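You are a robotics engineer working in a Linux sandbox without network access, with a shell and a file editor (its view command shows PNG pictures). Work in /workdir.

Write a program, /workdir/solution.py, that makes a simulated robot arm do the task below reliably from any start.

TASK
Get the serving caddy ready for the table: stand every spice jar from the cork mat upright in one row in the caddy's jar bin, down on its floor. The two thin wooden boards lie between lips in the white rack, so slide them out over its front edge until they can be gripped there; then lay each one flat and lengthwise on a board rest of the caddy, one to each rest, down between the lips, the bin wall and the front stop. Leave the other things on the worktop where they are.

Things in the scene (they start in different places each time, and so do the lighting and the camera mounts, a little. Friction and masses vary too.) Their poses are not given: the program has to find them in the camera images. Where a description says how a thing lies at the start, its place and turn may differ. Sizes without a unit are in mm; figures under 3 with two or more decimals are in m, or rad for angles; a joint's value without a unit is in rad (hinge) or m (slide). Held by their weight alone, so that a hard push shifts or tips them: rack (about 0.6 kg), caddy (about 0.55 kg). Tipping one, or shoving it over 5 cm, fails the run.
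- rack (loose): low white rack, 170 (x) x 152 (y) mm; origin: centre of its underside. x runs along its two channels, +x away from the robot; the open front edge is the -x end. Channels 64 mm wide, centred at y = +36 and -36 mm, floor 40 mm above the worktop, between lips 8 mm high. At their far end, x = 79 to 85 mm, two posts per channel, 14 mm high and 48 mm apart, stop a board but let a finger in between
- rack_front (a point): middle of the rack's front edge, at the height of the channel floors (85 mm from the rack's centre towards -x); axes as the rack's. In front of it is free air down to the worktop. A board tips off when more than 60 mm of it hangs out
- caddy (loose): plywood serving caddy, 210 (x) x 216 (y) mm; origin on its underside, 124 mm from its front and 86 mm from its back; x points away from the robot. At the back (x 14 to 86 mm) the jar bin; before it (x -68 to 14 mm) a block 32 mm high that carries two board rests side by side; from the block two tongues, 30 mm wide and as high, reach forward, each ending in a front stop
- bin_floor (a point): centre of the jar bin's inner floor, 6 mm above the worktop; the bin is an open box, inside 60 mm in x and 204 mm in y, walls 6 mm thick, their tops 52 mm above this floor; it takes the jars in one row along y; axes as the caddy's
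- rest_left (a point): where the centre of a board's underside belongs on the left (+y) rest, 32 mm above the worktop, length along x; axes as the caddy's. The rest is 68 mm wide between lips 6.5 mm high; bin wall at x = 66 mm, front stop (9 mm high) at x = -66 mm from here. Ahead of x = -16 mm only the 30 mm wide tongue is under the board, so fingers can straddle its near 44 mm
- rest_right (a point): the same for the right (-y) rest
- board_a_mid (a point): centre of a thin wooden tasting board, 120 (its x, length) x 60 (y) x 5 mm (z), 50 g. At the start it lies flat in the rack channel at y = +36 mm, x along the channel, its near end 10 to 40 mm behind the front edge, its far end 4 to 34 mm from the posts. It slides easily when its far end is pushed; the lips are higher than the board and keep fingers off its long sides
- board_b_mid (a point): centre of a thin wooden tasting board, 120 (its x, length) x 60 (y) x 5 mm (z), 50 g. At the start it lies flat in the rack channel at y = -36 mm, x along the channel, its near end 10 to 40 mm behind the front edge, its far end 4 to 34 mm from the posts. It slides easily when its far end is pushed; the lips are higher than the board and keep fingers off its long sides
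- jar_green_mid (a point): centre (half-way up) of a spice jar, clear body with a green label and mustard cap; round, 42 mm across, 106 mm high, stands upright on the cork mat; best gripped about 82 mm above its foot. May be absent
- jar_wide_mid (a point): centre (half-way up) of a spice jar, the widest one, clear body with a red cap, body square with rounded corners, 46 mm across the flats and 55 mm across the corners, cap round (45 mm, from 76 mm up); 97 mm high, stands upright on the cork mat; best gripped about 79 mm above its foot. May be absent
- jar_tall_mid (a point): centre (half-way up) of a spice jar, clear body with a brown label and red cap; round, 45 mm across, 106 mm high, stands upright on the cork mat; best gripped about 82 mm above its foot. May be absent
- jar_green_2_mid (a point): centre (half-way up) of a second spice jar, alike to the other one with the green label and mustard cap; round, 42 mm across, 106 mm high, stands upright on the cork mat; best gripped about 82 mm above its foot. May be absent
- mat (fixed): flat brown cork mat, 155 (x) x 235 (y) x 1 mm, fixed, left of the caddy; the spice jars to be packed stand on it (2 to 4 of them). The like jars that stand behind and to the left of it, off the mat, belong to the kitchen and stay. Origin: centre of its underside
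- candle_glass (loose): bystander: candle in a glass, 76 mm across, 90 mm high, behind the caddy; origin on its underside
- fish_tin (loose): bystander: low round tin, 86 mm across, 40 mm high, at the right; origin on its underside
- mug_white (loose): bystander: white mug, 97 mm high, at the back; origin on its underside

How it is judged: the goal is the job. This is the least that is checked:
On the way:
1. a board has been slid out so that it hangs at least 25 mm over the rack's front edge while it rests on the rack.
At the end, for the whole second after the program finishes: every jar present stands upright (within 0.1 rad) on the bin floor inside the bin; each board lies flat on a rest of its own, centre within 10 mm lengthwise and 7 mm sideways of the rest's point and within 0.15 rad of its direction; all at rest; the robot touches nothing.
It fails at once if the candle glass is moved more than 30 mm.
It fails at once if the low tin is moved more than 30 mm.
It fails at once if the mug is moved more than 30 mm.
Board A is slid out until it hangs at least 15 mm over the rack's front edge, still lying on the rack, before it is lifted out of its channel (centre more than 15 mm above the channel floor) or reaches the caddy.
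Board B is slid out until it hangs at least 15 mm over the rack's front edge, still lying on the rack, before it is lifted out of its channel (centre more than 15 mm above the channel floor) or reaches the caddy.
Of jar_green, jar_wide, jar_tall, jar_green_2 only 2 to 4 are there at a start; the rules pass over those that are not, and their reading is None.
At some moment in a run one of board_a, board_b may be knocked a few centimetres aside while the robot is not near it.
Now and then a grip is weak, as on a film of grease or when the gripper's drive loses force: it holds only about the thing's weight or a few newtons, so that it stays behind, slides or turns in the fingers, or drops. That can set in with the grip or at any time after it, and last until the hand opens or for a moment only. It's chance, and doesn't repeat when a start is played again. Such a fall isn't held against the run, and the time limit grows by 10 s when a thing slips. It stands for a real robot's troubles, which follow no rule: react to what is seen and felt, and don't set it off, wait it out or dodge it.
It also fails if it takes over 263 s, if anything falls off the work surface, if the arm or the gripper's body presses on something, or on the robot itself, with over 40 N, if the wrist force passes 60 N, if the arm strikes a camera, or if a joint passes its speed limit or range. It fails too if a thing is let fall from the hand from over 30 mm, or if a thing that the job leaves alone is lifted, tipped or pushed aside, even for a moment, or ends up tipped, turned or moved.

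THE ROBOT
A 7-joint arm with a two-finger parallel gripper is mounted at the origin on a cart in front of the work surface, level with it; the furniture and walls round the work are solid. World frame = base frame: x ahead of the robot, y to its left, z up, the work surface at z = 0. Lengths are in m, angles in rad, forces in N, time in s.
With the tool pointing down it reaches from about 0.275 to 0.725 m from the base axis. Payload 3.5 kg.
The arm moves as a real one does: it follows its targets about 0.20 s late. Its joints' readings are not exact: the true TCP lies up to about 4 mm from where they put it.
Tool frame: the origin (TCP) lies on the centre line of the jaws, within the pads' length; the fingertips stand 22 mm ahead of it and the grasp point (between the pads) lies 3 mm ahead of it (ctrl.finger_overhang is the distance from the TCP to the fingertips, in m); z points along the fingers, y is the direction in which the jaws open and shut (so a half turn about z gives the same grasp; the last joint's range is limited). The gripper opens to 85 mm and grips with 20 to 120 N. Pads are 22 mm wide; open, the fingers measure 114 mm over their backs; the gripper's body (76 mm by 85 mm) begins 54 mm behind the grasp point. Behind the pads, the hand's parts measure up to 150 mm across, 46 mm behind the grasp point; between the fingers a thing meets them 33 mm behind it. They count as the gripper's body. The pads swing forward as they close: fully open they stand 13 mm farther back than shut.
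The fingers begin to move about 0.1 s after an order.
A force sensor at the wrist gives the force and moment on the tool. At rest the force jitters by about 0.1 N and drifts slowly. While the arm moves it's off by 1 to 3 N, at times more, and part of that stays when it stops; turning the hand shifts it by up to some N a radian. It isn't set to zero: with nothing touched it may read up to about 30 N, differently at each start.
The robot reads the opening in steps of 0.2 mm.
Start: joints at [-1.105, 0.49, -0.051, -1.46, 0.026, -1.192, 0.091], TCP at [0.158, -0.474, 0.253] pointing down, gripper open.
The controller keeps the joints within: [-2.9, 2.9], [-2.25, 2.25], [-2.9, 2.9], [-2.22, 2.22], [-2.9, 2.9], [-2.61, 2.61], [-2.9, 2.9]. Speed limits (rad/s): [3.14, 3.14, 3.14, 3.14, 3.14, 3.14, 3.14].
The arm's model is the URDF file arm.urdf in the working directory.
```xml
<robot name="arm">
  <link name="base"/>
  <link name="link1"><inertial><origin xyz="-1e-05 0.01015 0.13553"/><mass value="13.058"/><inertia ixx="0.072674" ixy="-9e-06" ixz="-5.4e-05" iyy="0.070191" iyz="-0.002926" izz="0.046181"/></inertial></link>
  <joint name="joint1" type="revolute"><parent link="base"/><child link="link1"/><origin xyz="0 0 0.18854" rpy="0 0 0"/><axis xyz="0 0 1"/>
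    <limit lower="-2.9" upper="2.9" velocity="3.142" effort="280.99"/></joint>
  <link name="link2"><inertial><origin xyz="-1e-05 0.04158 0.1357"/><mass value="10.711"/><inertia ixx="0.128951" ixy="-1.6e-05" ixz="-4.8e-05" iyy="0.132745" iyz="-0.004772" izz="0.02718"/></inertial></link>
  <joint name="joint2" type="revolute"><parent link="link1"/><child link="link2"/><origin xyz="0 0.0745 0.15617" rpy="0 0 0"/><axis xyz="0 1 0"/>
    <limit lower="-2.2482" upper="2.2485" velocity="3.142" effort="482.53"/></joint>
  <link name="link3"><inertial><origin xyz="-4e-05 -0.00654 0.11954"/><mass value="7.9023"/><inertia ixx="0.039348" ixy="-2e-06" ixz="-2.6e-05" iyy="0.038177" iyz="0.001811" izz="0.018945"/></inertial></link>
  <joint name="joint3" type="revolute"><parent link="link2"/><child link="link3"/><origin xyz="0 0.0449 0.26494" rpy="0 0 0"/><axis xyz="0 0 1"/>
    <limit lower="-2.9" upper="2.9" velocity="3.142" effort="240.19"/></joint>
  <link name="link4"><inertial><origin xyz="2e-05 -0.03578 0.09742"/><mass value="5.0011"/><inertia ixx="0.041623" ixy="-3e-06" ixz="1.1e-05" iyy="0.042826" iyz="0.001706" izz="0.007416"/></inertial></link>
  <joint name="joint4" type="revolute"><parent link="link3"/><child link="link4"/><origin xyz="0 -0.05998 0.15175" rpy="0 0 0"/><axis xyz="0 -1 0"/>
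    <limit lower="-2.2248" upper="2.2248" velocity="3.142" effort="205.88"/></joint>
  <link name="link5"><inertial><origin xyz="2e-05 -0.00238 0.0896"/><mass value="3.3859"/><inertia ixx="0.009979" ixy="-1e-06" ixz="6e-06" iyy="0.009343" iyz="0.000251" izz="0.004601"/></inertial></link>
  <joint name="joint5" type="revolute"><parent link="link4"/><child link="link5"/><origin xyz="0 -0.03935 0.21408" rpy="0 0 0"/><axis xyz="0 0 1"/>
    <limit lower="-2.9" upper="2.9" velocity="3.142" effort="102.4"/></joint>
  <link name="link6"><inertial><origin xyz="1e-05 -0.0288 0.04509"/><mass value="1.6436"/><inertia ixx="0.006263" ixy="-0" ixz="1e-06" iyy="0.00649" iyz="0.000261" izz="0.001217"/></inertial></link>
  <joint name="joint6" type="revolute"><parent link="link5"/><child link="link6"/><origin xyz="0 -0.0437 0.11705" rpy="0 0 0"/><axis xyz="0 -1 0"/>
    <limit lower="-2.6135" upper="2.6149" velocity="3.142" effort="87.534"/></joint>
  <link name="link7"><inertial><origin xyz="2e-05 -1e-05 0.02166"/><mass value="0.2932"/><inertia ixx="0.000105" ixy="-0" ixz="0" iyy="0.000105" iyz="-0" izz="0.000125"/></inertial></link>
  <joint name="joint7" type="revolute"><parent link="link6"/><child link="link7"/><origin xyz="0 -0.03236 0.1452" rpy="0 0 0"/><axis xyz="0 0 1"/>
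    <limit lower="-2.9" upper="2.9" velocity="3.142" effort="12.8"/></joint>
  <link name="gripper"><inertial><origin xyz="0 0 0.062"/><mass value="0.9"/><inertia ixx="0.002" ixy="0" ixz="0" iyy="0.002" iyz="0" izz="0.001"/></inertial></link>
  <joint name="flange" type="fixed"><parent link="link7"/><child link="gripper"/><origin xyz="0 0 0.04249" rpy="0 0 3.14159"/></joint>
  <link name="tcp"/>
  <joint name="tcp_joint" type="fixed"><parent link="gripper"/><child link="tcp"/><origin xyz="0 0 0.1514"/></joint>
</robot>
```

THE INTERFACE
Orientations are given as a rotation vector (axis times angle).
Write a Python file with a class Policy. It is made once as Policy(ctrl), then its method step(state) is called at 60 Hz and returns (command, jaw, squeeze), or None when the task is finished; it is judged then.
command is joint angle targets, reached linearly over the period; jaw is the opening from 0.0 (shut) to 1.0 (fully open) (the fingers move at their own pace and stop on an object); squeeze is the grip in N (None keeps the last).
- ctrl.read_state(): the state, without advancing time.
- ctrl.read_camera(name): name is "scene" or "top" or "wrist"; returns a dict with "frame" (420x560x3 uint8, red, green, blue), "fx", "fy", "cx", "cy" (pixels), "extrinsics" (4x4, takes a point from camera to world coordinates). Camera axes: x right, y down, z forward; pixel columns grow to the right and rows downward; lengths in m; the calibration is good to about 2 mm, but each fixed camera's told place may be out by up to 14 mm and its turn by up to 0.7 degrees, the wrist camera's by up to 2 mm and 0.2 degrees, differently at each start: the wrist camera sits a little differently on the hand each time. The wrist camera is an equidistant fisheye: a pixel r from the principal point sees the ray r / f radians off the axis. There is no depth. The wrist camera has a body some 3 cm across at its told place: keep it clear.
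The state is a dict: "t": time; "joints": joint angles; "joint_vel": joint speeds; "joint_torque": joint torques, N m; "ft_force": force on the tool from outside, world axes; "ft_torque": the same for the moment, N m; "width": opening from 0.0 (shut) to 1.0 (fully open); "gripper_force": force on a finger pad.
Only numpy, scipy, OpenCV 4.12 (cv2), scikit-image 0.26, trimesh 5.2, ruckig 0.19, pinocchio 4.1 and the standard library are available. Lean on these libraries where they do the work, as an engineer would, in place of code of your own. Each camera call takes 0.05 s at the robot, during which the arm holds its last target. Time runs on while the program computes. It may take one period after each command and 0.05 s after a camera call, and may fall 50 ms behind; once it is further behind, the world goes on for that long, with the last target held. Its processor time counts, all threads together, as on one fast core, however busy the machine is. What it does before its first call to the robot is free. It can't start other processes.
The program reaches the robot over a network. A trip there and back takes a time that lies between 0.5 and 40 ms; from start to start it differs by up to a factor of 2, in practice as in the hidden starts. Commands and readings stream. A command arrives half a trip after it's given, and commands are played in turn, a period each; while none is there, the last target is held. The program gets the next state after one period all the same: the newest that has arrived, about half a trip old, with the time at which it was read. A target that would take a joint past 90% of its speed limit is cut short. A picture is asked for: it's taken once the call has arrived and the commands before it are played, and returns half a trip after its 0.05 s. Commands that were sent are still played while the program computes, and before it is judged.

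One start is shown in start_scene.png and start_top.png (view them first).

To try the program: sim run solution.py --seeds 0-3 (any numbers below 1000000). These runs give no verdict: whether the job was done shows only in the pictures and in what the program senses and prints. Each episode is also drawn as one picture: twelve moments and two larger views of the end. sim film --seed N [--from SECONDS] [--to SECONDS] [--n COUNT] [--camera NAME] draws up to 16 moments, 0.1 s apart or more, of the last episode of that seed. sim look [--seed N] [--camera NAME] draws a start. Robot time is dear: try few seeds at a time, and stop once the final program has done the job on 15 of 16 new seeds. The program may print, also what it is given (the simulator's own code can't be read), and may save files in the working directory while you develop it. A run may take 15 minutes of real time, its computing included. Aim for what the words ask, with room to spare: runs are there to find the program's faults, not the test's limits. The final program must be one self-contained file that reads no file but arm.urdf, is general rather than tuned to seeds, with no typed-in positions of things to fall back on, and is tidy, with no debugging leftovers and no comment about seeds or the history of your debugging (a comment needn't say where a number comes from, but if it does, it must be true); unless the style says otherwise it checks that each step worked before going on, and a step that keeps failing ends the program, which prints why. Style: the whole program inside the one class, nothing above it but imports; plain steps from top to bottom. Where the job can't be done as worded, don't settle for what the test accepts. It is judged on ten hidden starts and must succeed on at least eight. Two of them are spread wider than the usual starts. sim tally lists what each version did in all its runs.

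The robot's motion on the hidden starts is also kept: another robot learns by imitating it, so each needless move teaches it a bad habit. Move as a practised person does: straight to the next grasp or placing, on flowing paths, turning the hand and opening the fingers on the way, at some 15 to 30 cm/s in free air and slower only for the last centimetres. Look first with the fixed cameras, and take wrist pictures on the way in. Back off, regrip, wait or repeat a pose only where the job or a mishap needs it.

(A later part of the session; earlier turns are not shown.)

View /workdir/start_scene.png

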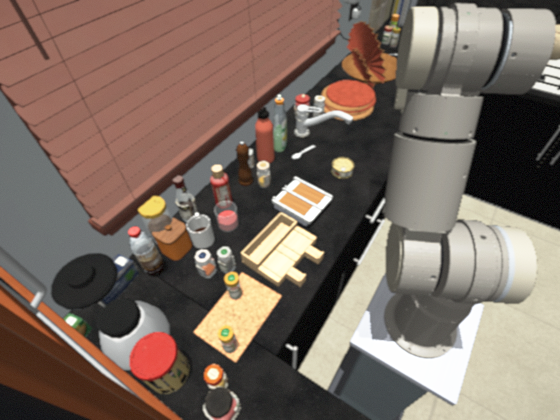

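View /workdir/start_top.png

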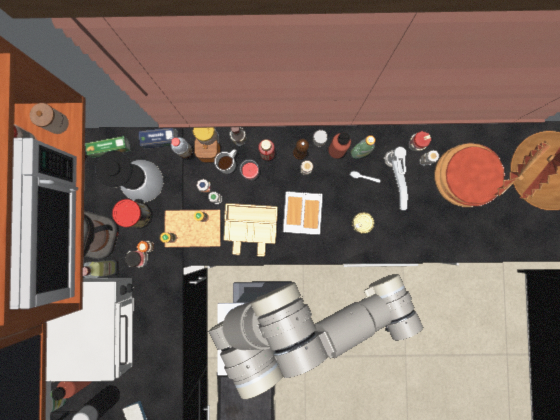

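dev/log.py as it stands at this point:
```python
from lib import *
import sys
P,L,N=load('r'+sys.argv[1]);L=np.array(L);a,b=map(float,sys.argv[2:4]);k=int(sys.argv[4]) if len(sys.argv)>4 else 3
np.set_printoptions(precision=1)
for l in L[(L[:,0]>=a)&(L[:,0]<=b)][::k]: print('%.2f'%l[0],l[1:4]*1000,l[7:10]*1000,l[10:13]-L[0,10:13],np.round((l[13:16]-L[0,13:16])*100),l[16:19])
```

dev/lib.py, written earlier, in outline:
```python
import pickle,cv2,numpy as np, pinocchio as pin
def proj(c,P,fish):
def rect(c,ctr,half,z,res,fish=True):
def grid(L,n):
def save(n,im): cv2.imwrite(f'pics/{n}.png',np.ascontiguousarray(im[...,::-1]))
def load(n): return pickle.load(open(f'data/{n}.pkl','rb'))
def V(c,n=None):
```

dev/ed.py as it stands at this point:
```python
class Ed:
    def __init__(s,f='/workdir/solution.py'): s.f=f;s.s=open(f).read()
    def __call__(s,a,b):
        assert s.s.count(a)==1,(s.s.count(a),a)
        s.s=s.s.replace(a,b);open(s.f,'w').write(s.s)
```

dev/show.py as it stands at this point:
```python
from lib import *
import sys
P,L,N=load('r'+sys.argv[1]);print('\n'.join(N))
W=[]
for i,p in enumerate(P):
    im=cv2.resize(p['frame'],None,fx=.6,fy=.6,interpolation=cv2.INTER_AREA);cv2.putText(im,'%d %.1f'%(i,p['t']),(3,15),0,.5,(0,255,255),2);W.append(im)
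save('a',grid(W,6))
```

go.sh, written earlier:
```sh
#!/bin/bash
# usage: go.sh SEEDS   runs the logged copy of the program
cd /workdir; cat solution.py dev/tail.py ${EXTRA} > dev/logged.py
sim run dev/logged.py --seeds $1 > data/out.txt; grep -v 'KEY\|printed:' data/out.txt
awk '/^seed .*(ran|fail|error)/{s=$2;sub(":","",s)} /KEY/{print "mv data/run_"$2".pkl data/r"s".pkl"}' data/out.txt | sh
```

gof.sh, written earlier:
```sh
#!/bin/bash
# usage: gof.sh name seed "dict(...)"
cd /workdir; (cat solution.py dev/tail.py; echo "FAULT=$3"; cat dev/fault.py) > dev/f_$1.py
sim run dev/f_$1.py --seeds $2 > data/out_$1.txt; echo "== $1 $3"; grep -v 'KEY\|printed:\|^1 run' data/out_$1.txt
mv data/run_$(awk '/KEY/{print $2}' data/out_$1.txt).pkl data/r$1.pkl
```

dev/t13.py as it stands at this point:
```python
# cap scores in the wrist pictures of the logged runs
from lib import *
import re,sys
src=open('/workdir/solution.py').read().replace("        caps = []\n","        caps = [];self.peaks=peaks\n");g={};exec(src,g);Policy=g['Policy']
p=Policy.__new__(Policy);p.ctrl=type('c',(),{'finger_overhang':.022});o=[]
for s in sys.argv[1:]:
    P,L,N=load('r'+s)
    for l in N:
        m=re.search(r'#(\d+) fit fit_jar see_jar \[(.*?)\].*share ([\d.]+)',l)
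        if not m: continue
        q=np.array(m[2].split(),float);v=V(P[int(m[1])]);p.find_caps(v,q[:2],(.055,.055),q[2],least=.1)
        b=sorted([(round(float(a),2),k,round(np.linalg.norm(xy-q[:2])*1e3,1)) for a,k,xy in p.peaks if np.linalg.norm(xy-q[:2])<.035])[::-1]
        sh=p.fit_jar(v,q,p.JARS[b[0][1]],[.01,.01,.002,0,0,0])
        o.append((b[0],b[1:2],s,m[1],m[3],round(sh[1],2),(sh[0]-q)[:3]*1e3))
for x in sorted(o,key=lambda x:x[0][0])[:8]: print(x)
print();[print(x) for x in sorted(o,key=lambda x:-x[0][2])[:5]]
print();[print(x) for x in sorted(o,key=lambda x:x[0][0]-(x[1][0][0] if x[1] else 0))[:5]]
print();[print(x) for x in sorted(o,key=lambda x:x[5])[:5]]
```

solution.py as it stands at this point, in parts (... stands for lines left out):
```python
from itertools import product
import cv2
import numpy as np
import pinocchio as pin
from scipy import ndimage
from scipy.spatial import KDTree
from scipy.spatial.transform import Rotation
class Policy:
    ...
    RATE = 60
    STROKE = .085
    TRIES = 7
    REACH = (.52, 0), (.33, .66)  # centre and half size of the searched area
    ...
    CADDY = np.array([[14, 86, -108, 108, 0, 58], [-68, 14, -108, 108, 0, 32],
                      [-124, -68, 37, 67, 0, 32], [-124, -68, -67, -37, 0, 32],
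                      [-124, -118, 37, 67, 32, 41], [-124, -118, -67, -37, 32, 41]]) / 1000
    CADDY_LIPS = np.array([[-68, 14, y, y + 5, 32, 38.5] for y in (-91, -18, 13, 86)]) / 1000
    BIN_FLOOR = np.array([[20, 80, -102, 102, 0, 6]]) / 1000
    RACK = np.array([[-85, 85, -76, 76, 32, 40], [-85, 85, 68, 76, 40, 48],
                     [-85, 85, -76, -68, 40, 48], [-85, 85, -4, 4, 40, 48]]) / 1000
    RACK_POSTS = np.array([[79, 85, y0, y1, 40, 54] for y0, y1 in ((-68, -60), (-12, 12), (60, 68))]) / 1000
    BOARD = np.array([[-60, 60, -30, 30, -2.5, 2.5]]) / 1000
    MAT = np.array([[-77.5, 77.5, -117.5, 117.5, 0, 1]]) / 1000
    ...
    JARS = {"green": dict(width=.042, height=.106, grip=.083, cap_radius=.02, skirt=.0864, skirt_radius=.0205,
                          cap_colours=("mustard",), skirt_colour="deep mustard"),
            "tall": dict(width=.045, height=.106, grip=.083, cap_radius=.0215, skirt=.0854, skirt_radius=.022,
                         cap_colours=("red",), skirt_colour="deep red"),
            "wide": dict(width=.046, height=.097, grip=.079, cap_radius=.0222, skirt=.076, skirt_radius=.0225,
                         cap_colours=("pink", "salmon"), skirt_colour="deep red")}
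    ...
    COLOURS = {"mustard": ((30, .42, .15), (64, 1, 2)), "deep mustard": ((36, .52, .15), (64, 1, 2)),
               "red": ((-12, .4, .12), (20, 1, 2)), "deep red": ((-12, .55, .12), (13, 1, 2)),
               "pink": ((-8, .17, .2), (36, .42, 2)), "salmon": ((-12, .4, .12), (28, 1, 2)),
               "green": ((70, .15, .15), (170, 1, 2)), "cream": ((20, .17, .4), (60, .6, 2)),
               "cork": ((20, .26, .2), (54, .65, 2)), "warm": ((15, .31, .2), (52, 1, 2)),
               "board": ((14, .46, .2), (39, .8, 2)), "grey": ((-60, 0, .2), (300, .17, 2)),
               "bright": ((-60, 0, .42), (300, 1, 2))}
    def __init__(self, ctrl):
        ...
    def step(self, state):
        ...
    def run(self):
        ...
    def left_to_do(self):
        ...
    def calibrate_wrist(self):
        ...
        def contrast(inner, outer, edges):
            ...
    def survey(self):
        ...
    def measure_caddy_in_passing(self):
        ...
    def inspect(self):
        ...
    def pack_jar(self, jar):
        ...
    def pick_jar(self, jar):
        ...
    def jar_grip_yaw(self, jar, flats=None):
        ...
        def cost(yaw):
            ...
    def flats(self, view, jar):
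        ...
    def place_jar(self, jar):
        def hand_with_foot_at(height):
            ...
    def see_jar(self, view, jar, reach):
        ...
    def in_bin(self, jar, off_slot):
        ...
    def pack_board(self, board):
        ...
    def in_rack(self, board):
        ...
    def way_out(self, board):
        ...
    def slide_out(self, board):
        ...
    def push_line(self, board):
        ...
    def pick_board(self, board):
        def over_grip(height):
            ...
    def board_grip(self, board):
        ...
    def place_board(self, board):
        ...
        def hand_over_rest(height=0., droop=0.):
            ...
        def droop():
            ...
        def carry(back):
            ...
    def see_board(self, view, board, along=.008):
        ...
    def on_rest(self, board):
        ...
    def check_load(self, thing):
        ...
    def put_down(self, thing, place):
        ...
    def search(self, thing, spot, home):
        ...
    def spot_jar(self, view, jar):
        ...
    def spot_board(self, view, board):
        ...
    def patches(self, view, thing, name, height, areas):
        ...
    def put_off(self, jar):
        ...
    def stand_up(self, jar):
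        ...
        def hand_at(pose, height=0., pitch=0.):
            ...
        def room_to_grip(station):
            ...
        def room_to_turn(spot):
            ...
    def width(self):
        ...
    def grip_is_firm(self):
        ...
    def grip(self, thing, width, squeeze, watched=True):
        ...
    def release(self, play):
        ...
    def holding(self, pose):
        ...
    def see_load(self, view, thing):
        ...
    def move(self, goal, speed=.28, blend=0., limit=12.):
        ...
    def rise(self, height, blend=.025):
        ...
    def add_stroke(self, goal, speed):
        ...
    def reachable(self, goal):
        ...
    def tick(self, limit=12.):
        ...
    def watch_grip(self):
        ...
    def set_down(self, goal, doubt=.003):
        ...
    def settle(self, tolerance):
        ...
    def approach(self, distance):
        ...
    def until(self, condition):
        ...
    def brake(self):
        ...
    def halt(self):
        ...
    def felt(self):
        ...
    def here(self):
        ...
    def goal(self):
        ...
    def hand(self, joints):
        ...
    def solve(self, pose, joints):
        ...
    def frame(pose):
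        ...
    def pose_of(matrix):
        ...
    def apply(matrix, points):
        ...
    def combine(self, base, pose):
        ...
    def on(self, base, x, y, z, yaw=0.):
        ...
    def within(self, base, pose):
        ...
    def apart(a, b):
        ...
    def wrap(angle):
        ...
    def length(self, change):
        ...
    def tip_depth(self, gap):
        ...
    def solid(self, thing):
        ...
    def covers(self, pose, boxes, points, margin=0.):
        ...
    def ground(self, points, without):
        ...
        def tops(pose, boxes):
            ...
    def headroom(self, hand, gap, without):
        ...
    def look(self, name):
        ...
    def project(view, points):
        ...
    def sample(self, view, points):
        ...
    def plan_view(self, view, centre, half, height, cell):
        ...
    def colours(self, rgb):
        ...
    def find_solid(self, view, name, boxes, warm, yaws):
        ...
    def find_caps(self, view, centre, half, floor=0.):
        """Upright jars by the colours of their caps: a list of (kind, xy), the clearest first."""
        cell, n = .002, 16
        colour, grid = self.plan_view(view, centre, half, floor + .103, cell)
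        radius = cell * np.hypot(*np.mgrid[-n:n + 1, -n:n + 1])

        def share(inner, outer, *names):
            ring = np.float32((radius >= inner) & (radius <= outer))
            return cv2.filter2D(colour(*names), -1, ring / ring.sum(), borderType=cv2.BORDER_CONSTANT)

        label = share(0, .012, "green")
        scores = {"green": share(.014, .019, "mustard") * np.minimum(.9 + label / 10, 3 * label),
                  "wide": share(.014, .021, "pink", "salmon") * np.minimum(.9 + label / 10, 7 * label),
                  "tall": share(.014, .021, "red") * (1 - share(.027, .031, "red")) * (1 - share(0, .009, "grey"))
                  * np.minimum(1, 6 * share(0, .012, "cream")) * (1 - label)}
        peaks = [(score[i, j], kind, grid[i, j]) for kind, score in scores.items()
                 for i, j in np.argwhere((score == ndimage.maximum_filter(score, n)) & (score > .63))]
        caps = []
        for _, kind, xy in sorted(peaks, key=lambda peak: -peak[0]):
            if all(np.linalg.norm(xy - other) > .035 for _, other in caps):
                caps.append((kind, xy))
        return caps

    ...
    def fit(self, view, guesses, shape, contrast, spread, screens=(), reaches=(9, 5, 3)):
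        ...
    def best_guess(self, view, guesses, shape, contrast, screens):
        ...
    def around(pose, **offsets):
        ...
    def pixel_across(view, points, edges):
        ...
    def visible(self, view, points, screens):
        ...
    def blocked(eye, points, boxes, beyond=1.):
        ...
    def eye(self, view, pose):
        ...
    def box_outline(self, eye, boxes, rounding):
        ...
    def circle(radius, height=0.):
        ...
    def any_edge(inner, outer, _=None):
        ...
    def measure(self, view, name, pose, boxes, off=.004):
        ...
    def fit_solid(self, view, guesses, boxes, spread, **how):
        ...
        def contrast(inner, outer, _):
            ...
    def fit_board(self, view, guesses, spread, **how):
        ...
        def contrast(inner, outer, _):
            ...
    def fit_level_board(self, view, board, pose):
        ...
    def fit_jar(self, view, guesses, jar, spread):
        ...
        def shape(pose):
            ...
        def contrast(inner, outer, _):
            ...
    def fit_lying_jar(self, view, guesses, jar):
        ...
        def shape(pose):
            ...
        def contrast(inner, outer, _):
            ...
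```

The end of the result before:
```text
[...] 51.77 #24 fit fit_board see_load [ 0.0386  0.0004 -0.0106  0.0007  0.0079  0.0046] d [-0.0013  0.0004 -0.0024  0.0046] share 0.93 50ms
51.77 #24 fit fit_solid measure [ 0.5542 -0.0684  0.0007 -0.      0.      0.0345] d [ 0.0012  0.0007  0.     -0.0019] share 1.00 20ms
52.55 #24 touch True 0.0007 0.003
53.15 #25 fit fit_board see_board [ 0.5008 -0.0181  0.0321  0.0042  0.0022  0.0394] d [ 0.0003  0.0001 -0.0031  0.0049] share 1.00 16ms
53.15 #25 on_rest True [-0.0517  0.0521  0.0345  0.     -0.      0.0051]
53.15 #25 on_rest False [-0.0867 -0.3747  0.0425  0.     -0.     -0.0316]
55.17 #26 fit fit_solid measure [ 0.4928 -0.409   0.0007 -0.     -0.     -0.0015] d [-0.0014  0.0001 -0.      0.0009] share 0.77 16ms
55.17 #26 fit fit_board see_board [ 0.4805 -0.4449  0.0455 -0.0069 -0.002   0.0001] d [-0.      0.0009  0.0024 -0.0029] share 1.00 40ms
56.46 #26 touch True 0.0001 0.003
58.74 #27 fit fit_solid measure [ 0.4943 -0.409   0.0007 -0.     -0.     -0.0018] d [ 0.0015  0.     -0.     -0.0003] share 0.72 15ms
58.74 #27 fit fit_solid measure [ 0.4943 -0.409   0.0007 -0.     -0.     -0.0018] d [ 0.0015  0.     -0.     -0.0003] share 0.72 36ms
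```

```bash
cd /workdir; python dev/log.py 1013 40.6 43.0 5; python dev/log.py 1013 46.7 48.2 6; python - <<'EOF'
import sys;sys.path.insert(0,'dev')
from lib import *
P=load('r1008')[0];Q=load('r1013')[0]
save('a',grid([P[i]['frame'] for i in (8,9,10,12,14,15)]+[Q[i]['frame'] for i in (17,18,21)],3))
EOF
```

View /workdir/pics/a.png

```text
40.60 [ 587.6 -374.7   66.3] [ 587.4 -374.    77.6] [ 0.5 -0.2 -0.2] [ -8.  67. -11.] [0. 0. 0.]
40.68 [ 587.6 -374.7   65.4] [ 587.1 -373.8   71. ] [-0.1 -0.4 -1.7] [ -6.  70. -11.] [0. 0. 0.]
40.77 [ 587.6 -374.7   64.5] [ 587.3 -374.6   68.4] [-0.1 -0.5 -0.3] [ -8.  70. -12.] [0. 0. 0.]
40.85 [ 587.6 -374.7   63.6] [ 587.6 -375.4   67.3] [-0.3 -0.3 -0.4] [ -8.  68. -11.] [0. 0. 0.]
40.93 [ 587.6 -374.7   62.7] [ 587.5 -375.8   66.2] [ 0.2 -0.7 -0. ] [ -9.  70. -12.] [0. 0. 0.]
41.02 [ 587.6 -374.7   61.8] [ 587.4 -375.6   64.9] [ 0.1 -1.1 -0.7] [ -8.  70. -12.] [0. 0. 0.]
41.10 [ 587.6 -374.7   60.9] [ 587.6 -375.2   63.6] [ 0.  -0.3 -0.5] [ -7.  70. -11.] [0. 0. 0.]
41.18 [ 587.6 -374.7   60. ] [ 587.6 -375.    62.5] [-0.5 -0.4  0.4] [ -7.  69. -12.] [0. 0. 0.]
41.27 [ 587.6 -374.7   59.1] [ 587.6 -374.9   61.5] [ 0.1 -0.  -0.4] [ -7.  69. -11.] [0. 0. 0.]
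41.35 [ 587.6 -374.7   58.7] [ 587.6 -374.8   60.5] [ 0.2 -0.2 -0.1] [ -8.  69. -12.] [0. 0. 0.]
41.43 [ 587.6 -374.7   58.7] [ 587.5 -374.7   59.6] [ 0.3 -0.2 -0.1] [ -9.  68. -11.] [0. 0. 0.]
41.52 [ 587.6 -374.7   58.7] [ 587.4 -374.6   59. ] [-0.  -0.3 -0.1] [ -8.  69. -12.] [0. 0. 0.]
41.60 [ 587.6 -374.7   58.7] [ 587.4 -374.6   58.8] [ 0.5 -0.8  0.2] [ -9.  63. -12.] [0.  0.1 0. ]
41.68 [ 587.6 -374.7   59.1] [ 587.4 -374.6   58.7] [ 0.7 -0.6  0.7] [ -9.  57. -11.] [0.  0.3 0. ]
41.77 [ 587.6 -374.7   65.5] [ 587.4 -374.6   58.7] [ 0.9 -0.7  1.1] [-12.  53. -11.] [0.  0.4 0. ]
41.85 [ 587.6 -374.7   67.2] [ 587.2 -374.5   58.8] [ 2.2 -1.6  0. ] [-27.  30. -15.] [0.  0.8 0. ]
41.93 [ 586.9 -374.7   68.4] [ 586.3 -373.6   60.3] [ 0.  -0.6 -0.8] [ -6.  70. -12.] [0. 0. 0.]
42.02 [ 582.7 -374.6   68.8] [ 586.9 -374.3   64. ] [-0.2  0.4  0. ] [ -8.  66. -10.] [0. 0. 0.]
42.10 [ 574.8 -374.5   68.5] [ 587.2 -374.9   67.1] [ 1.7 -1.1 -0.1] [-12.  62. -13.] [0. 0. 0.]
42.18 [ 565.7 -374.3   67.7] [ 584.7 -373.7   68.7] [ 0.7  0.5 -0. ] [ -7.  61. -11.] [0. 0. 0.]
42.27 [ 556.5 -374.1   66.9] [ 577.9 -373.3   68.1] [ 0.1  0.2 -0. ] [ -7.  66. -11.] [0. 0. 0.]
42.35 [ 547.4 -374.    66.2] [ 569.7 -373.4   67.9] [1.6 2.  1.8] [33. 34. -3.] [-0.   1.2  0. ]
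42.43 [ 538.2 -373.8   65.5] [ 561.8 -373.3   67.8] [1.5 1.9 2.6] [40. 19. -1.] [-0.   1.8  0. ]
42.52 [ 529.1 -373.6   64.8] [ 553.6 -373.2   67.7] [3.  2.9 4.8] [55. -8.  2.] [-0.  3.  0.]
42.60 [ 519.9 -373.4   64.1] [ 545.1 -373.3   67.6] [3.7 2.8 6.6] [ 50. -27.   1.] [-0.  4.  0.]
42.68 [ 510.8 -373.2   63.5] [ 536.5 -373.6   67.5] [ 3.3  2.1 10.1] [ 52. -52.   2.] [-0.   5.1  0. ]
42.77 [ 501.8 -373.1   62.9] [ 528.  -373.7   67.4] [ 4.7  2.1 12.3] [ 57. -77.   3.] [-0.   6.4  0. ]
42.85 [ 495.2 -372.9   62.3] [ 519.5 -373.8   67.3] [ 5.3  2.3 15.4] [  60. -103.    5.] [-0.   7.6  0. ]
42.93 [ 518.  -373.8   68.3] [ 511.2 -374.1   67.3] [ 3.4  2.5 14.9] [ 66. -96.   7.] [-0.   7.7  0. ]
46.70 [ 518.4 -376.3   62. ] [ 519.4 -375.9   65. ] [-0.2 -0.6  0.1] [ -9.  69. -12.] [0. 0. 0.]
46.80 [ 519.4 -375.9   64.3] [ 519.4 -375.9   63.7] [-1.1  0.2  6.6] [11. 63. -8.] [-0.   3.5  0. ]
46.90 [ 518.5 -376.3   66.6] [ 519.4 -375.9   63.6] [-1.5  1.8  8.7] [45. 62. -0.] [-0.   4.5  0. ]
47.00 [ 518.4 -376.3   66.8] [ 519.3 -375.9   63.6] [0.2 1.1 7.3] [31. 32. -3.] [-0.   3.7  0. ]
47.10 [ 518.4 -376.3   66.9] [ 518.9 -375.7   63.9] [ 0.6 -1.1  1.1] [-15.  47. -14.] [0.  0.4 0. ]
47.20 [ 515.7 -376.3   67.1] [ 517.8 -375.7   64.5] [-0.5 -0.6  0.2] [ -9.  71. -12.] [0. 0. 0.]
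47.30 [ 506.9 -376.3   66.6] [ 517.9 -376.1   65.9] [ 0.8 -0.6  0.2] [-10.  63. -13.] [0. 0. 0.]
47.40 [ 496.4 -376.3   65.7] [ 514.2 -375.5   66.4] [0.7 0.4 0.1] [ -8.  64. -12.] [0. 0. 0.]
47.50 [ 489.4 -376.2   65.1] [ 505.9 -375.9   66.1] [ 1.4  0.3 -0.6] [  1.  58. -11.] [0.  0.2 0. ]
47.60 [ 488.3 -376.2   64.9] [ 497.  -376.3   65.8] [ 0.2 -0.7 -1.4] [ -2.  66. -10.] [0.  0.2 0. ]
47.70 [ 488.3 -376.2   64.8] [ 491.6 -376.7   65.6] [-0.6 -0.2 -0.3] [ -1.  64. -11.] [0.  0.2 0. ]
47.80 [ 488.3 -376.2   68.5] [ 489.9 -376.7   65.4] [ 0.6 -0.8  0.6] [ -7.  58. -12.] [0.  0.3 0. ]
47.90 [ 488.3 -376.2   84.6] [ 488.9 -376.5   65.7] [ 0.1 -1.1 -0.5] [-10.  69. -13.] [0.  0.1 0. ]
48.00 [ 487.8 -376.2   96.9] [ 488.1 -374.9   71.5] [-1.3 -0.7 -0.7] [ -8.  70. -13.] [ 0.  0. 76.]
48.10 [ 481.6 -376.2   98.1] [ 487.5 -375.2   83.9] [-0.6  0.4 -2.5] [ -6.  69. -12.] [10.7  0.  76. ]
48.20 [ 463.8 -376.    98.1] [ 486.3 -377.2   94. ] [ 0.8 -0.7  1. ] [ -9.  61. -13.] [25.6  0.  76. ]
```

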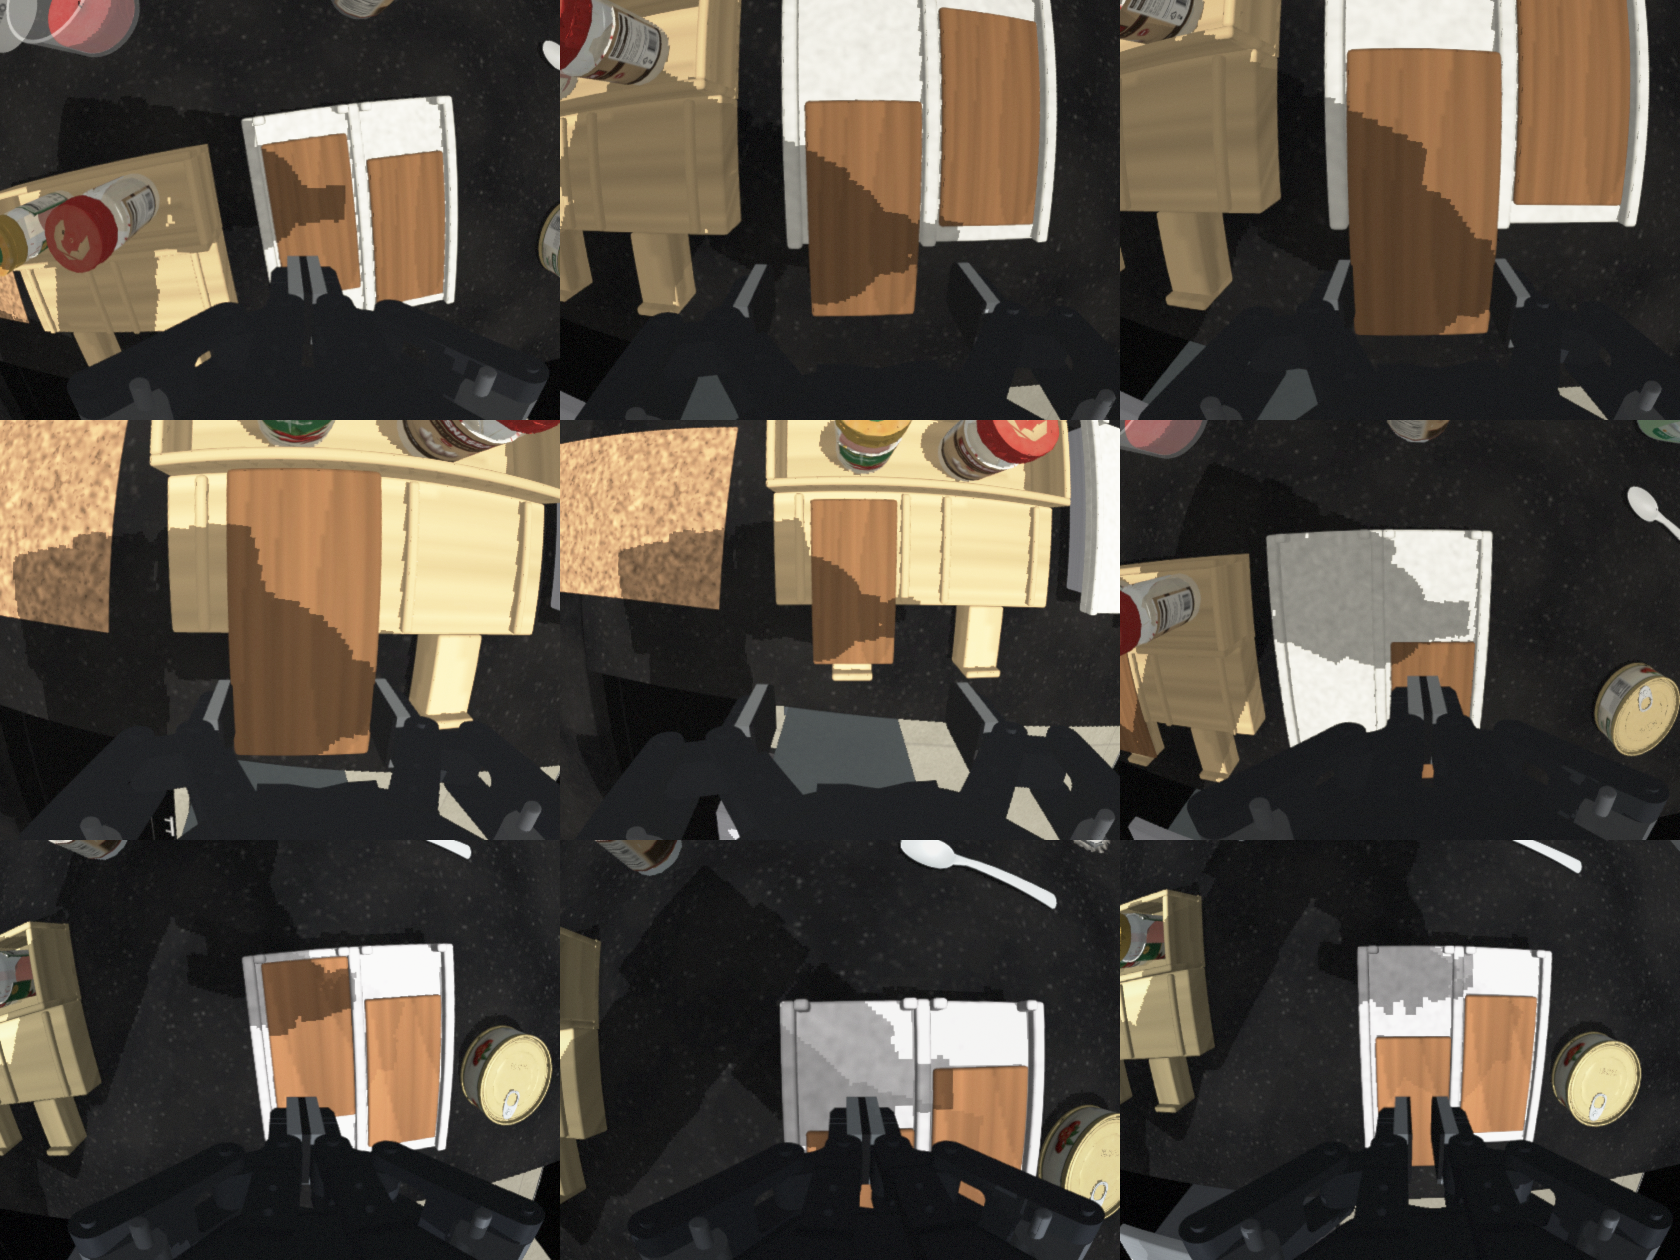

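```bash
cd /workdir/dev && cat > e.py <<'EOF'
from ed import Ed
R=Ed()
R('''        touched = yield from self.set_down(start)
        floor = self.here()[2] if touched else start[2]
        start[2], finish[2] = floor + .003, floor + .0014
        yield from self.move(start)
        yield from self.until(lambda: self.felt()[2] < 2)
''','''        touched = yield from self.set_down(start)  # behind a board that lies at the posts there is no floor to feel
        floor = self.here()[2] if touched else start[2]
        start[2], finish[2] = floor + (.003 if touched else .0014), floor + .0014
        yield from self.move(start)
        yield from self.until(lambda: self.felt()[2] < 2 and (touched or self.here()[2] > floor + .0005))
''')
R('''        yield from self.approach(.025)
        view = self.look("wrist")
        self.rack =''','''        yield from self.approach(.025)
        yield from self.until(lambda: self.here()[2] > .12)
        view = self.look("wrist")
        self.rack =''')
EOF
python e.py; cd ..; cat >> dev/fault.py <<'EOF'
    def pack_board(s,b):
        if FAULT.get('preslide') and not s.fired:
            s.fired=1;o=s.boards[1];w=s.way_out;s.way_out=lambda x:w(x)-.017 if x is o else w(x)
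            yield from s.slide_out(o);del s.way_out;o['pose']=s.on(s.rack,0,-.036,.0425)
            yield from s.rise(.17);yield from s.move(s.on(s.caddy,.05,0,.17))
        yield from super().pack_board(b)
EOF
dev/gof.sh M 1008 "dict(only='board',boards=2,preslide=True)" & dev/gof.sh N 1013 "dict(only='none',full=True)" & wait; python dev/show.py N | grep -B3 -A4 'touch False' | cut -c1-170; python dev/show.py M | cut -c1-170 | grep -v 'level\|find_solid'
```

View /workdir/pics/a.png

```text
== M dict(only='board',boards=2,preslide=True)
seed 1008: ran (31.58 s, 0.73 s of it while the program computed)
  peaks (forces smoothed over 0.04 s; joint_speed as a share of its limit): {'wrist_N': 22.38, 'joint_speed': 0.58}
    23.7 s, second board: the grip went weak
    23.9 s, second board: it left the fingers
    The caddy is ready.
seed 1008 drawn, picture: /workdir/pics/film_134_1008.png
== N dict(only='none',full=True)
seed 1013: ran (55.64 s, 0.39 s of it while the program computed)
  peaks (forces smoothed over 0.04 s; joint_speed as a share of its limit): {'wrist_N': 16.31, 'joint_speed': 0.48}
    50.2 s, second board: the grip went weak
    The caddy is ready.
seed 1013 drawn, picture: /workdir/pics/film_133_1013.png
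33.86 #14 fit fit_board fit_level_board [ 0.5162 -0.3735  0.0446 -0.     -0.     -0.0179] d [-0.     -0.0001  0.0014  0.0004] share 1.00 7ms
33.86 #14 fit fit_board see_board [ 0.483  -0.4424  0.0434 -0.0097  0.0029 -0.0197] d [-0.0059  0.0081  0.0009  0.0066] share 1.00 35ms
33.86 #14 fit fit_board fit_level_board [ 0.4831 -0.4424  0.0436 -0.      0.     -0.0193] d [0.0001 0.     0.0004 0.0004] share 1.00 3ms
35.86 #14 touch False -0.005 0.003
38.62 #15 fit fit_solid measure [ 0.4972 -0.407   0.0007  0.     -0.     -0.0093] d [ 0.0008 -0.0003 -0.      0.0102] share 0.72 19ms
38.62 #15 fit fit_solid measure [ 0.4972 -0.407   0.0007  0.     -0.     -0.0093] d [ 0.0008 -0.0003 -0.      0.0102] share 0.72 35ms
38.62 #15 fit fit_board see_board [ 0.4288 -0.3725  0.0433  0.0032 -0.0296 -0.0136] d [ 0.0017 -0.0007  0.0001  0.0043] share 1.00 40ms
38.62 #15 fit fit_board fit_level_board [ 0.429  -0.3724  0.0421  0.     -0.     -0.0145] d [ 0.0002  0.0001 -0.0011 -0.0009] share 0.96 7ms
0.00 #-1 fit calibrate_wrist run [0.0003 0.0016 0.0015 0.     0.     0.    ] d [0.0003 0.0016 0.0015 0.    ] share 1.00 8ms
2.89 #1 fit fit_solid measure [ 0.5016 -0.005  -0.0004  0.     -0.      0.1384] d [-0.0089  0.0026 -0.0004  0.0072] share 0.38 23ms
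2.89 #1 fit fit_solid measure [ 0.4865 -0.0071 -0.0002  0.     -0.      0.1397] d [-0.0239  0.0005 -0.0002  0.0085] share 0.93 59ms
4.54 #2 fit fit_solid measure [ 0.5347 -0.2187 -0.0002  0.     -0.      0.1488] d [0.0017 0.0052 0.     0.0028] share 0.76 16ms
4.54 #2 fit fit_board see_board [ 0.5245 -0.2565  0.0413 -0.0006  0.0031  0.1494] d [-0.0137  0.003  -0.0012  0.0034] share 1.00 31ms
4.54 #2 fit fit_board see_board [ 0.5342 -0.1816  0.0403 -0.0154  0.0021  0.1459] d [ 0.0065  0.0068 -0.0022 -0.0001] share 1.00 27ms
5.78 #2 touch True 0.0009 0.003
8.69 #2 on_rest False [ 0.0229 -0.1795  0.0425 -0.      0.      0.0052]
9.71 #3 fit fit_solid measure [ 0.5343 -0.2178 -0.0002 -0.     -0.      0.153 ] d [-0.0004  0.0009  0.      0.0043] share 1.00 17ms
9.71 #3 fit fit_board see_board [ 0.5341 -0.1816  0.0416  0.0033  0.0021  0.1523] d [-0.0001  0.     -0.0007  0.0074] share 1.00 36ms
9.71 #3 fit fit_board see_board [ 0.4896 -0.262   0.0451 -0.0202 -0.0058  0.14  ] d [-0.0504 -0.0077  0.0028 -0.0088] share 0.95 35ms
11.12 #3 touch True 0.0008 0.003
12.93 #4 fit fit_solid measure [ 0.5341 -0.2183 -0.0002  0.     -0.      0.147 ] d [-0.0001 -0.0006  0.     -0.006 ] share 0.72 19ms
12.93 #4 fit fit_solid measure [ 0.5341 -0.2183 -0.0002  0.     -0.      0.147 ] d [-0.0001 -0.0006  0.     -0.006 ] share 0.72 35ms
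12.93 #4 fit fit_board see_board [ 0.4733 -0.266   0.0427  0.0012 -0.025   0.1437] d [ 0.0025 -0.0001  0.0004 -0.0072] share 1.00 35ms
13.87 #4 grip first board 0.0585 [ 0.0398  0.     -0.0082  0.      0.     -0.    ]
14.22 #5 fit fit_board see_load [ 0.0381  0.0001 -0.0087 -0.0003 -0.0251  0.0006] d [-0.0017  0.0001 -0.0005  0.0006] share 0.92 57ms
15.92 #6 fit fit_board see_load [ 0.0387  0.0005 -0.01    0.0003  0.0098  0.0023] d [-0.0011  0.0005 -0.0018  0.0023] share 0.92 52ms
15.92 #6 fit fit_solid measure [ 0.4885 -0.0043 -0.0001  0.      0.      0.1396] d [ 0.002   0.0028  0.0002 -0.    ] share 1.00 19ms
16.75 #6 touch True 0.0004 0.003
17.35 #7 fit fit_board see_board [0.43   0.0405 0.0317 0.001  0.0068 0.1425] d [ 0.0002  0.0005 -0.0027  0.0029] share 0.99 16ms
17.35 #7 on_rest True [-0.0519  0.0525  0.0345 -0.     -0.      0.0034]
17.35 #7 on_rest False [ 0.0205 -0.1819  0.0423 -0.     -0.      0.0129]
18.80 #8 fit fit_solid measure [ 0.5328 -0.219  -0.0001 -0.     -0.      0.1466] d [-0.0013 -0.0007  0.     -0.0004] share 1.00 15ms
18.80 #8 fit fit_board see_board [ 0.5328 -0.1828  0.0414  0.0015 -0.0011  0.1445] d [-0.0013 -0.0012 -0.0009 -0.008 ] share 1.00 39ms
20.10 #8 touch True 0.0007 0.003
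22.52 #9 fit fit_solid measure [ 0.5338 -0.2189 -0.0001  0.     -0.      0.1488] d [ 0.001   0.0001 -0.      0.0022] share 0.72 15ms
22.52 #9 fit fit_solid measure [ 0.5338 -0.2189 -0.0001  0.     -0.      0.1488] d [ 0.001   0.0001 -0.      0.0022] share 0.72 31ms
22.52 #9 fit fit_board see_board [ 0.4607 -0.1957  0.0428  0.0045 -0.0276  0.1452] d [ 0.0024 -0.0019  0.0003  0.0009] share 0.99 36ms
23.45 #9 grip second board 0.0585 [ 0.0398  0.     -0.0082  0.      0.     -0.    ]
23.72 #9 BRAKE
23.88 #10 fit fit_board see_load [ 0.0366  0.001  -0.0286  0.0011 -0.0068  0.0046] d [-0.0032  0.001  -0.0205  0.0046] share 0.99 58ms
23.95 #10 BRAKE
24.85 #11 fit fit_board spot_board [ 0.456  -0.1948  0.0392  0.0004  0.0118  0.1496] d [0.0069 0.0025 0.0367 0.1496] share 1.00 159ms
24.85 #11 fit fit_board spot_board [ 0.4554 -0.1953  0.0435  0.0232 -0.0832  0.1402] d [-0.0005 -0.0005  0.0043 -0.0094] share 0.92 7ms
24.85 #11 fit fit_board spot_board [ 0.4555 -0.1952  0.0416  0.0059 -0.0539  0.1435] d [0.0034 0.001  0.0196 0.1435] share 0.95 140ms
24.85 #11 fit fit_board spot_board [ 0.4554 -0.1953  0.0436  0.0245 -0.085   0.1401] d [-0.0001 -0.0001  0.002  -0.0034] share 0.92 7ms
24.85 #11 fit fit_board spot_board [ 0.4555 -0.1953  0.043   0.015  -0.0714  0.1414] d [ 0.0003 -0.0002  0.001   0.1414] share 0.93 123ms
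24.85 #11 fit fit_board spot_board [ 0.4554 -0.1953  0.0436  0.024  -0.0859  0.1401] d [-0.0001 -0.0001  0.0007 -0.0013] share 0.92 7ms
24.85 #11 on_rest False [-0.0588 -0.1843  0.0425 -0.     -0.      0.0073]
25.61 #12 fit fit_solid measure [ 0.5323 -0.219  -0.0001 -0.     -0.      0.1481] d [-0.0016 -0.0001  0.     -0.0007] share 0.72 20ms
25.61 #12 fit fit_solid measure [ 0.5323 -0.219  -0.0001 -0.     -0.      0.1481] d [-0.0016 -0.0001  0.     -0.0006] share 0.72 39ms
25.61 #12 fit fit_board see_board [ 0.4562 -0.195   0.0426 -0.0002 -0.0019  0.148 ] d [ 0.0003 -0.0001  0.0002  0.001 ] share 0.89 32ms
26.72 #12 grip second board 0.0585 [ 0.0396  0.     -0.0082  0.      0.     -0.    ]
27.07 #13 fit fit_board see_load [ 0.0393  0.0002 -0.0093  0.0022 -0.0212 -0.002 ] d [-0.0003  0.0002 -0.0011 -0.002 ] share 0.94 49ms
28.03 #14 fit fit_board see_load [ 0.0398  0.0003 -0.0102  0.0029  0.0086 -0.0012] d [ 0.0002  0.0003 -0.002  -0.0012] share 0.93 47ms
28.03 #14 fit fit_solid measure [ 0.4879 -0.0034  0.0002  0.      0.      0.1399] d [-0.0007  0.0009  0.0003  0.0002] share 1.00 20ms
28.82 #14 touch True 0.0004 0.003
29.42 #15 fit fit_board see_board [ 0.4438 -0.0621  0.0317  0.0033  0.004   0.1388] d [ 0.0001  0.0001 -0.003  -0.0011] share 0.99 17ms
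29.42 #15 on_rest True [-0.0519 -0.0519  0.0345 -0.     -0.     -0.0009]
```

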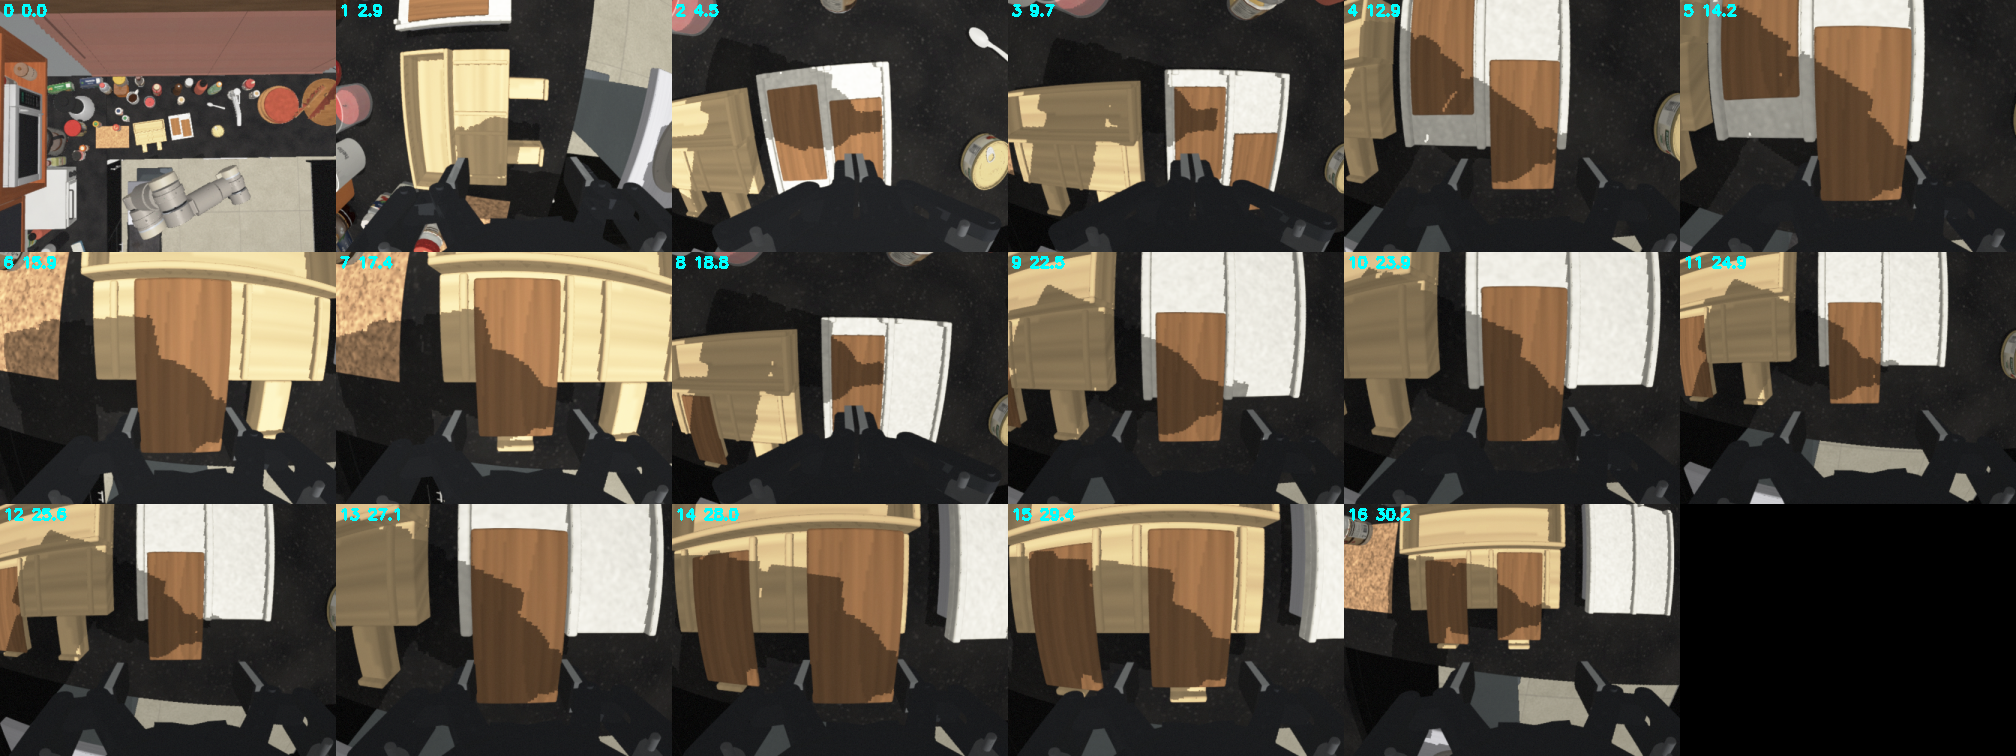

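```bash
cd /workdir; cat > dev/stop.py <<'EOF'
L0=Policy
class Policy(L0):
    def left_to_do(s): return [t for t in s.jars[:2] if not t['done']]
    def inspect(s): yield
EOF
EXTRA=dev/stop.py dev/go.sh 1005; python dev/show.py 1005 | cut -c1-170 | grep -v find_solid | tail -14; cat > dev/t16.py <<'EOF'
from lib import *
import re,sys
src=open('/workdir/solution.py').read().replace("        caps = []\n","        caps = [];self.peaks=peaks\n").replace('score > .63','score > .05');g={};exec(src,g);Policy=g['Policy']
p=Policy.__new__(Policy);p.ctrl=type('c',(),{'finger_overhang':.022});o=[]
for s in sys.argv[1:]:
    P,L,N=load('r'+s)
    for l in N:
        m=re.search(r'#(\d+) fit fit_jar see_jar \[(.*?)\].*share ([\d.]+)',l)
        if not m: continue
        q=np.array(m[2].split(),float)
        for i in {int(m[1]),int(m[1])-1} if s=='1005' else {int(m[1])}:
            v=V(P[i])
            if v['name']!='wrist': continue
            p.find_caps(v,q[:2],(.055,.055),q[2])
            b=sorted([(round(float(a),2),k) for a,k,xy in p.peaks if np.linalg.norm(xy-q[:2])<.012])[::-1]
            col,gr=p.plan_view(v,q[:2],(.022,.022),q[2]+.103,.002);r=np.linalg.norm(gr-q[:2],axis=-1);h=cv2.cvtColor(p.sample(v,np.dstack([gr,0*r+q[2]+.103]))/255,cv2.COLOR_RGB2HSV)
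            o.append((b[:1] or [(0,'')],s,i,m[3],np.median(h[(r>.014)&(r<.02)],0).round(2),h[r<.012][np.argsort(-h[r<.012][:,0]%300*-1)][-20].round(2)))
for x in sorted(o,key=lambda x:x[0][0][0])[:14]: print(x)
EOF
python dev/t16.py 1005 1008 1013 20 21 22 23 24 25 26 27 64 51 9 34 50 57 4 44
```

View /workdir/pics/a.png

```text
seed 1005: ran (17.82 s, 0.43 s of it while the program computed)
  peaks (forces smoothed over 0.04 s; joint_speed as a share of its limit): {'wrist_N': 12.81, 'joint_speed': 0.29}
    11.7 s, tall jar: the grip went weak
    15.4 s, tall jar: it does not stand in its place in the bin
    The caddy is ready.
seed 1005 drawn, picture: /workdir/pics/film_135_1005.png
1 run
11.21 #5 grip tall jar 0.0438 [-0.     -0.     -0.0872 -0.      0.     -0.    ]
11.74 #5 BRAKE
12.01 #6 fit fit_jar see_load [ 0.001   0.0003 -0.089  -0.     -0.0047 -0.    ] d [ 0.001   0.0003 -0.0018 -0.    ] share 0.95 71ms
12.01 #6 fit fit_jar see_load [ 0.0004  0.0002 -0.089   0.     -0.      0.    ] d [-0. -0. -0.  0.] share 0.95 3ms
13.47 #7 fit fit_jar see_load [ 0.0009  0.0003 -0.089  -0.     -0.0045 -0.    ] d [ 0.001   0.0003 -0.0018 -0.    ] share 0.95 79ms
13.47 #7 fit fit_jar see_load [ 0.0004  0.0003 -0.0891 -0.     -0.      0.    ] d [-0.     -0.     -0.0001  0.    ] share 0.95 4ms
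13.47 #7 fit fit_solid measure [ 0.5026 -0.0339  0.0001 -0.     -0.      0.0026] d [-0.     -0.0004 -0.0002  0.001 ] share 0.85 23ms
14.74 #7 touch True 0.0028 0.003
15.36 #8 BRAKE
15.57 #9 fit fit_lying_jar spot_jar [ 0.5532 -0.0407  0.0286 -0.     -0.      0.3796] d [ 0.0041 -0.0093 -0.      0.3796] share 0.27 47ms
15.57 #9 fit fit_lying_jar spot_jar [ 0.5598 -0.0274  0.0287  0.      0.      1.3127] d [ 0.0106  0.0039  0.0001 -0.7873] share 0.34 47ms
15.57 #9 fit fit_lying_jar spot_jar [ 0.5409 -0.0192  0.0287 -0.     -0.     -2.3969] d [-0.0082  0.0122  0.0001 -0.2969] share 0.31 39ms
16.45 #10 fit fit_jar see_jar [ 0.5543 -0.0597  0.0067 -0.     -0.     -0.    ] d [ 0.0002 -0.0009  0.0006 -0.    ] share 0.92 12ms
16.45 #10 in_bin True [ 0.0016 -0.0001  0.0006]
([(0, '')], '1005', 1, '0.82', array([0., 0., 0.], dtype=float32), array([0., 0., 0.], dtype=float32))
([(0, '')], '1005', 3, '0.95', array([46.55,  0.17,  0.5 ], dtype=float32), array([70.34,  0.04,  0.37], dtype=float32))
([(0, '')], '1005', 4, '0.88', array([0., 0., 0.], dtype=float32), array([0., 0., 0.], dtype=float32))
([(0, '')], '1005', 9, '0.92', array([7.84, 0.57, 0.35], dtype=float32), array([36.25,  0.32,  0.39], dtype=float32))
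([(0.87, 'green')], '20', 2, '0.66', array([48.36,  0.48,  0.99], dtype=float32), array([120.67,   0.39,   0.76], dtype=float32))
([(0.91, 'tall')], '1013', 31, '0.88', array([7.62, 0.59, 0.68], dtype=float32), array([36.07,  0.35,  0.79], dtype=float32))
([(0.91, 'tall')], '26', 4, '0.87', array([7.97, 0.59, 0.51], dtype=float32), array([33.02,  0.37,  0.57], dtype=float32))
([(0.91, 'wide')], '50', 5, '0.68', array([27.6 ,  0.25,  0.99], dtype=float32), array([127.98,   0.37,   0.73], dtype=float32))
([(0.92, 'tall')], '22', 5, '0.97', array([8.06, 0.61, 0.48], dtype=float32), array([33.71,  0.38,  0.59], dtype=float32))
([(0.92, 'tall')], '22', 7, '0.97', array([8.05, 0.62, 0.46], dtype=float32), array([34.33,  0.39,  0.58], dtype=float32))
([(0.92, 'tall')], '25', 7, '0.98', array([9.04, 0.58, 0.82], dtype=float32), array([35.24,  0.37,  0.69], dtype=float32))
([(0.92, 'green')], '25', 8, '0.76', array([47.65,  0.51,  0.99], dtype=float32), array([130.46,   0.48,   0.71], dtype=float32))
([(0.92, 'tall')], '4', 2, '0.98', array([9.14, 0.6 , 0.49], dtype=float32), array([32.9 ,  0.38,  0.53], dtype=float32))
([(0.93, 'tall')], '1008', 4, '0.92', array([8.35, 0.59, 0.49], dtype=float32), array([33.85,  0.37,  0.54], dtype=float32))
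```

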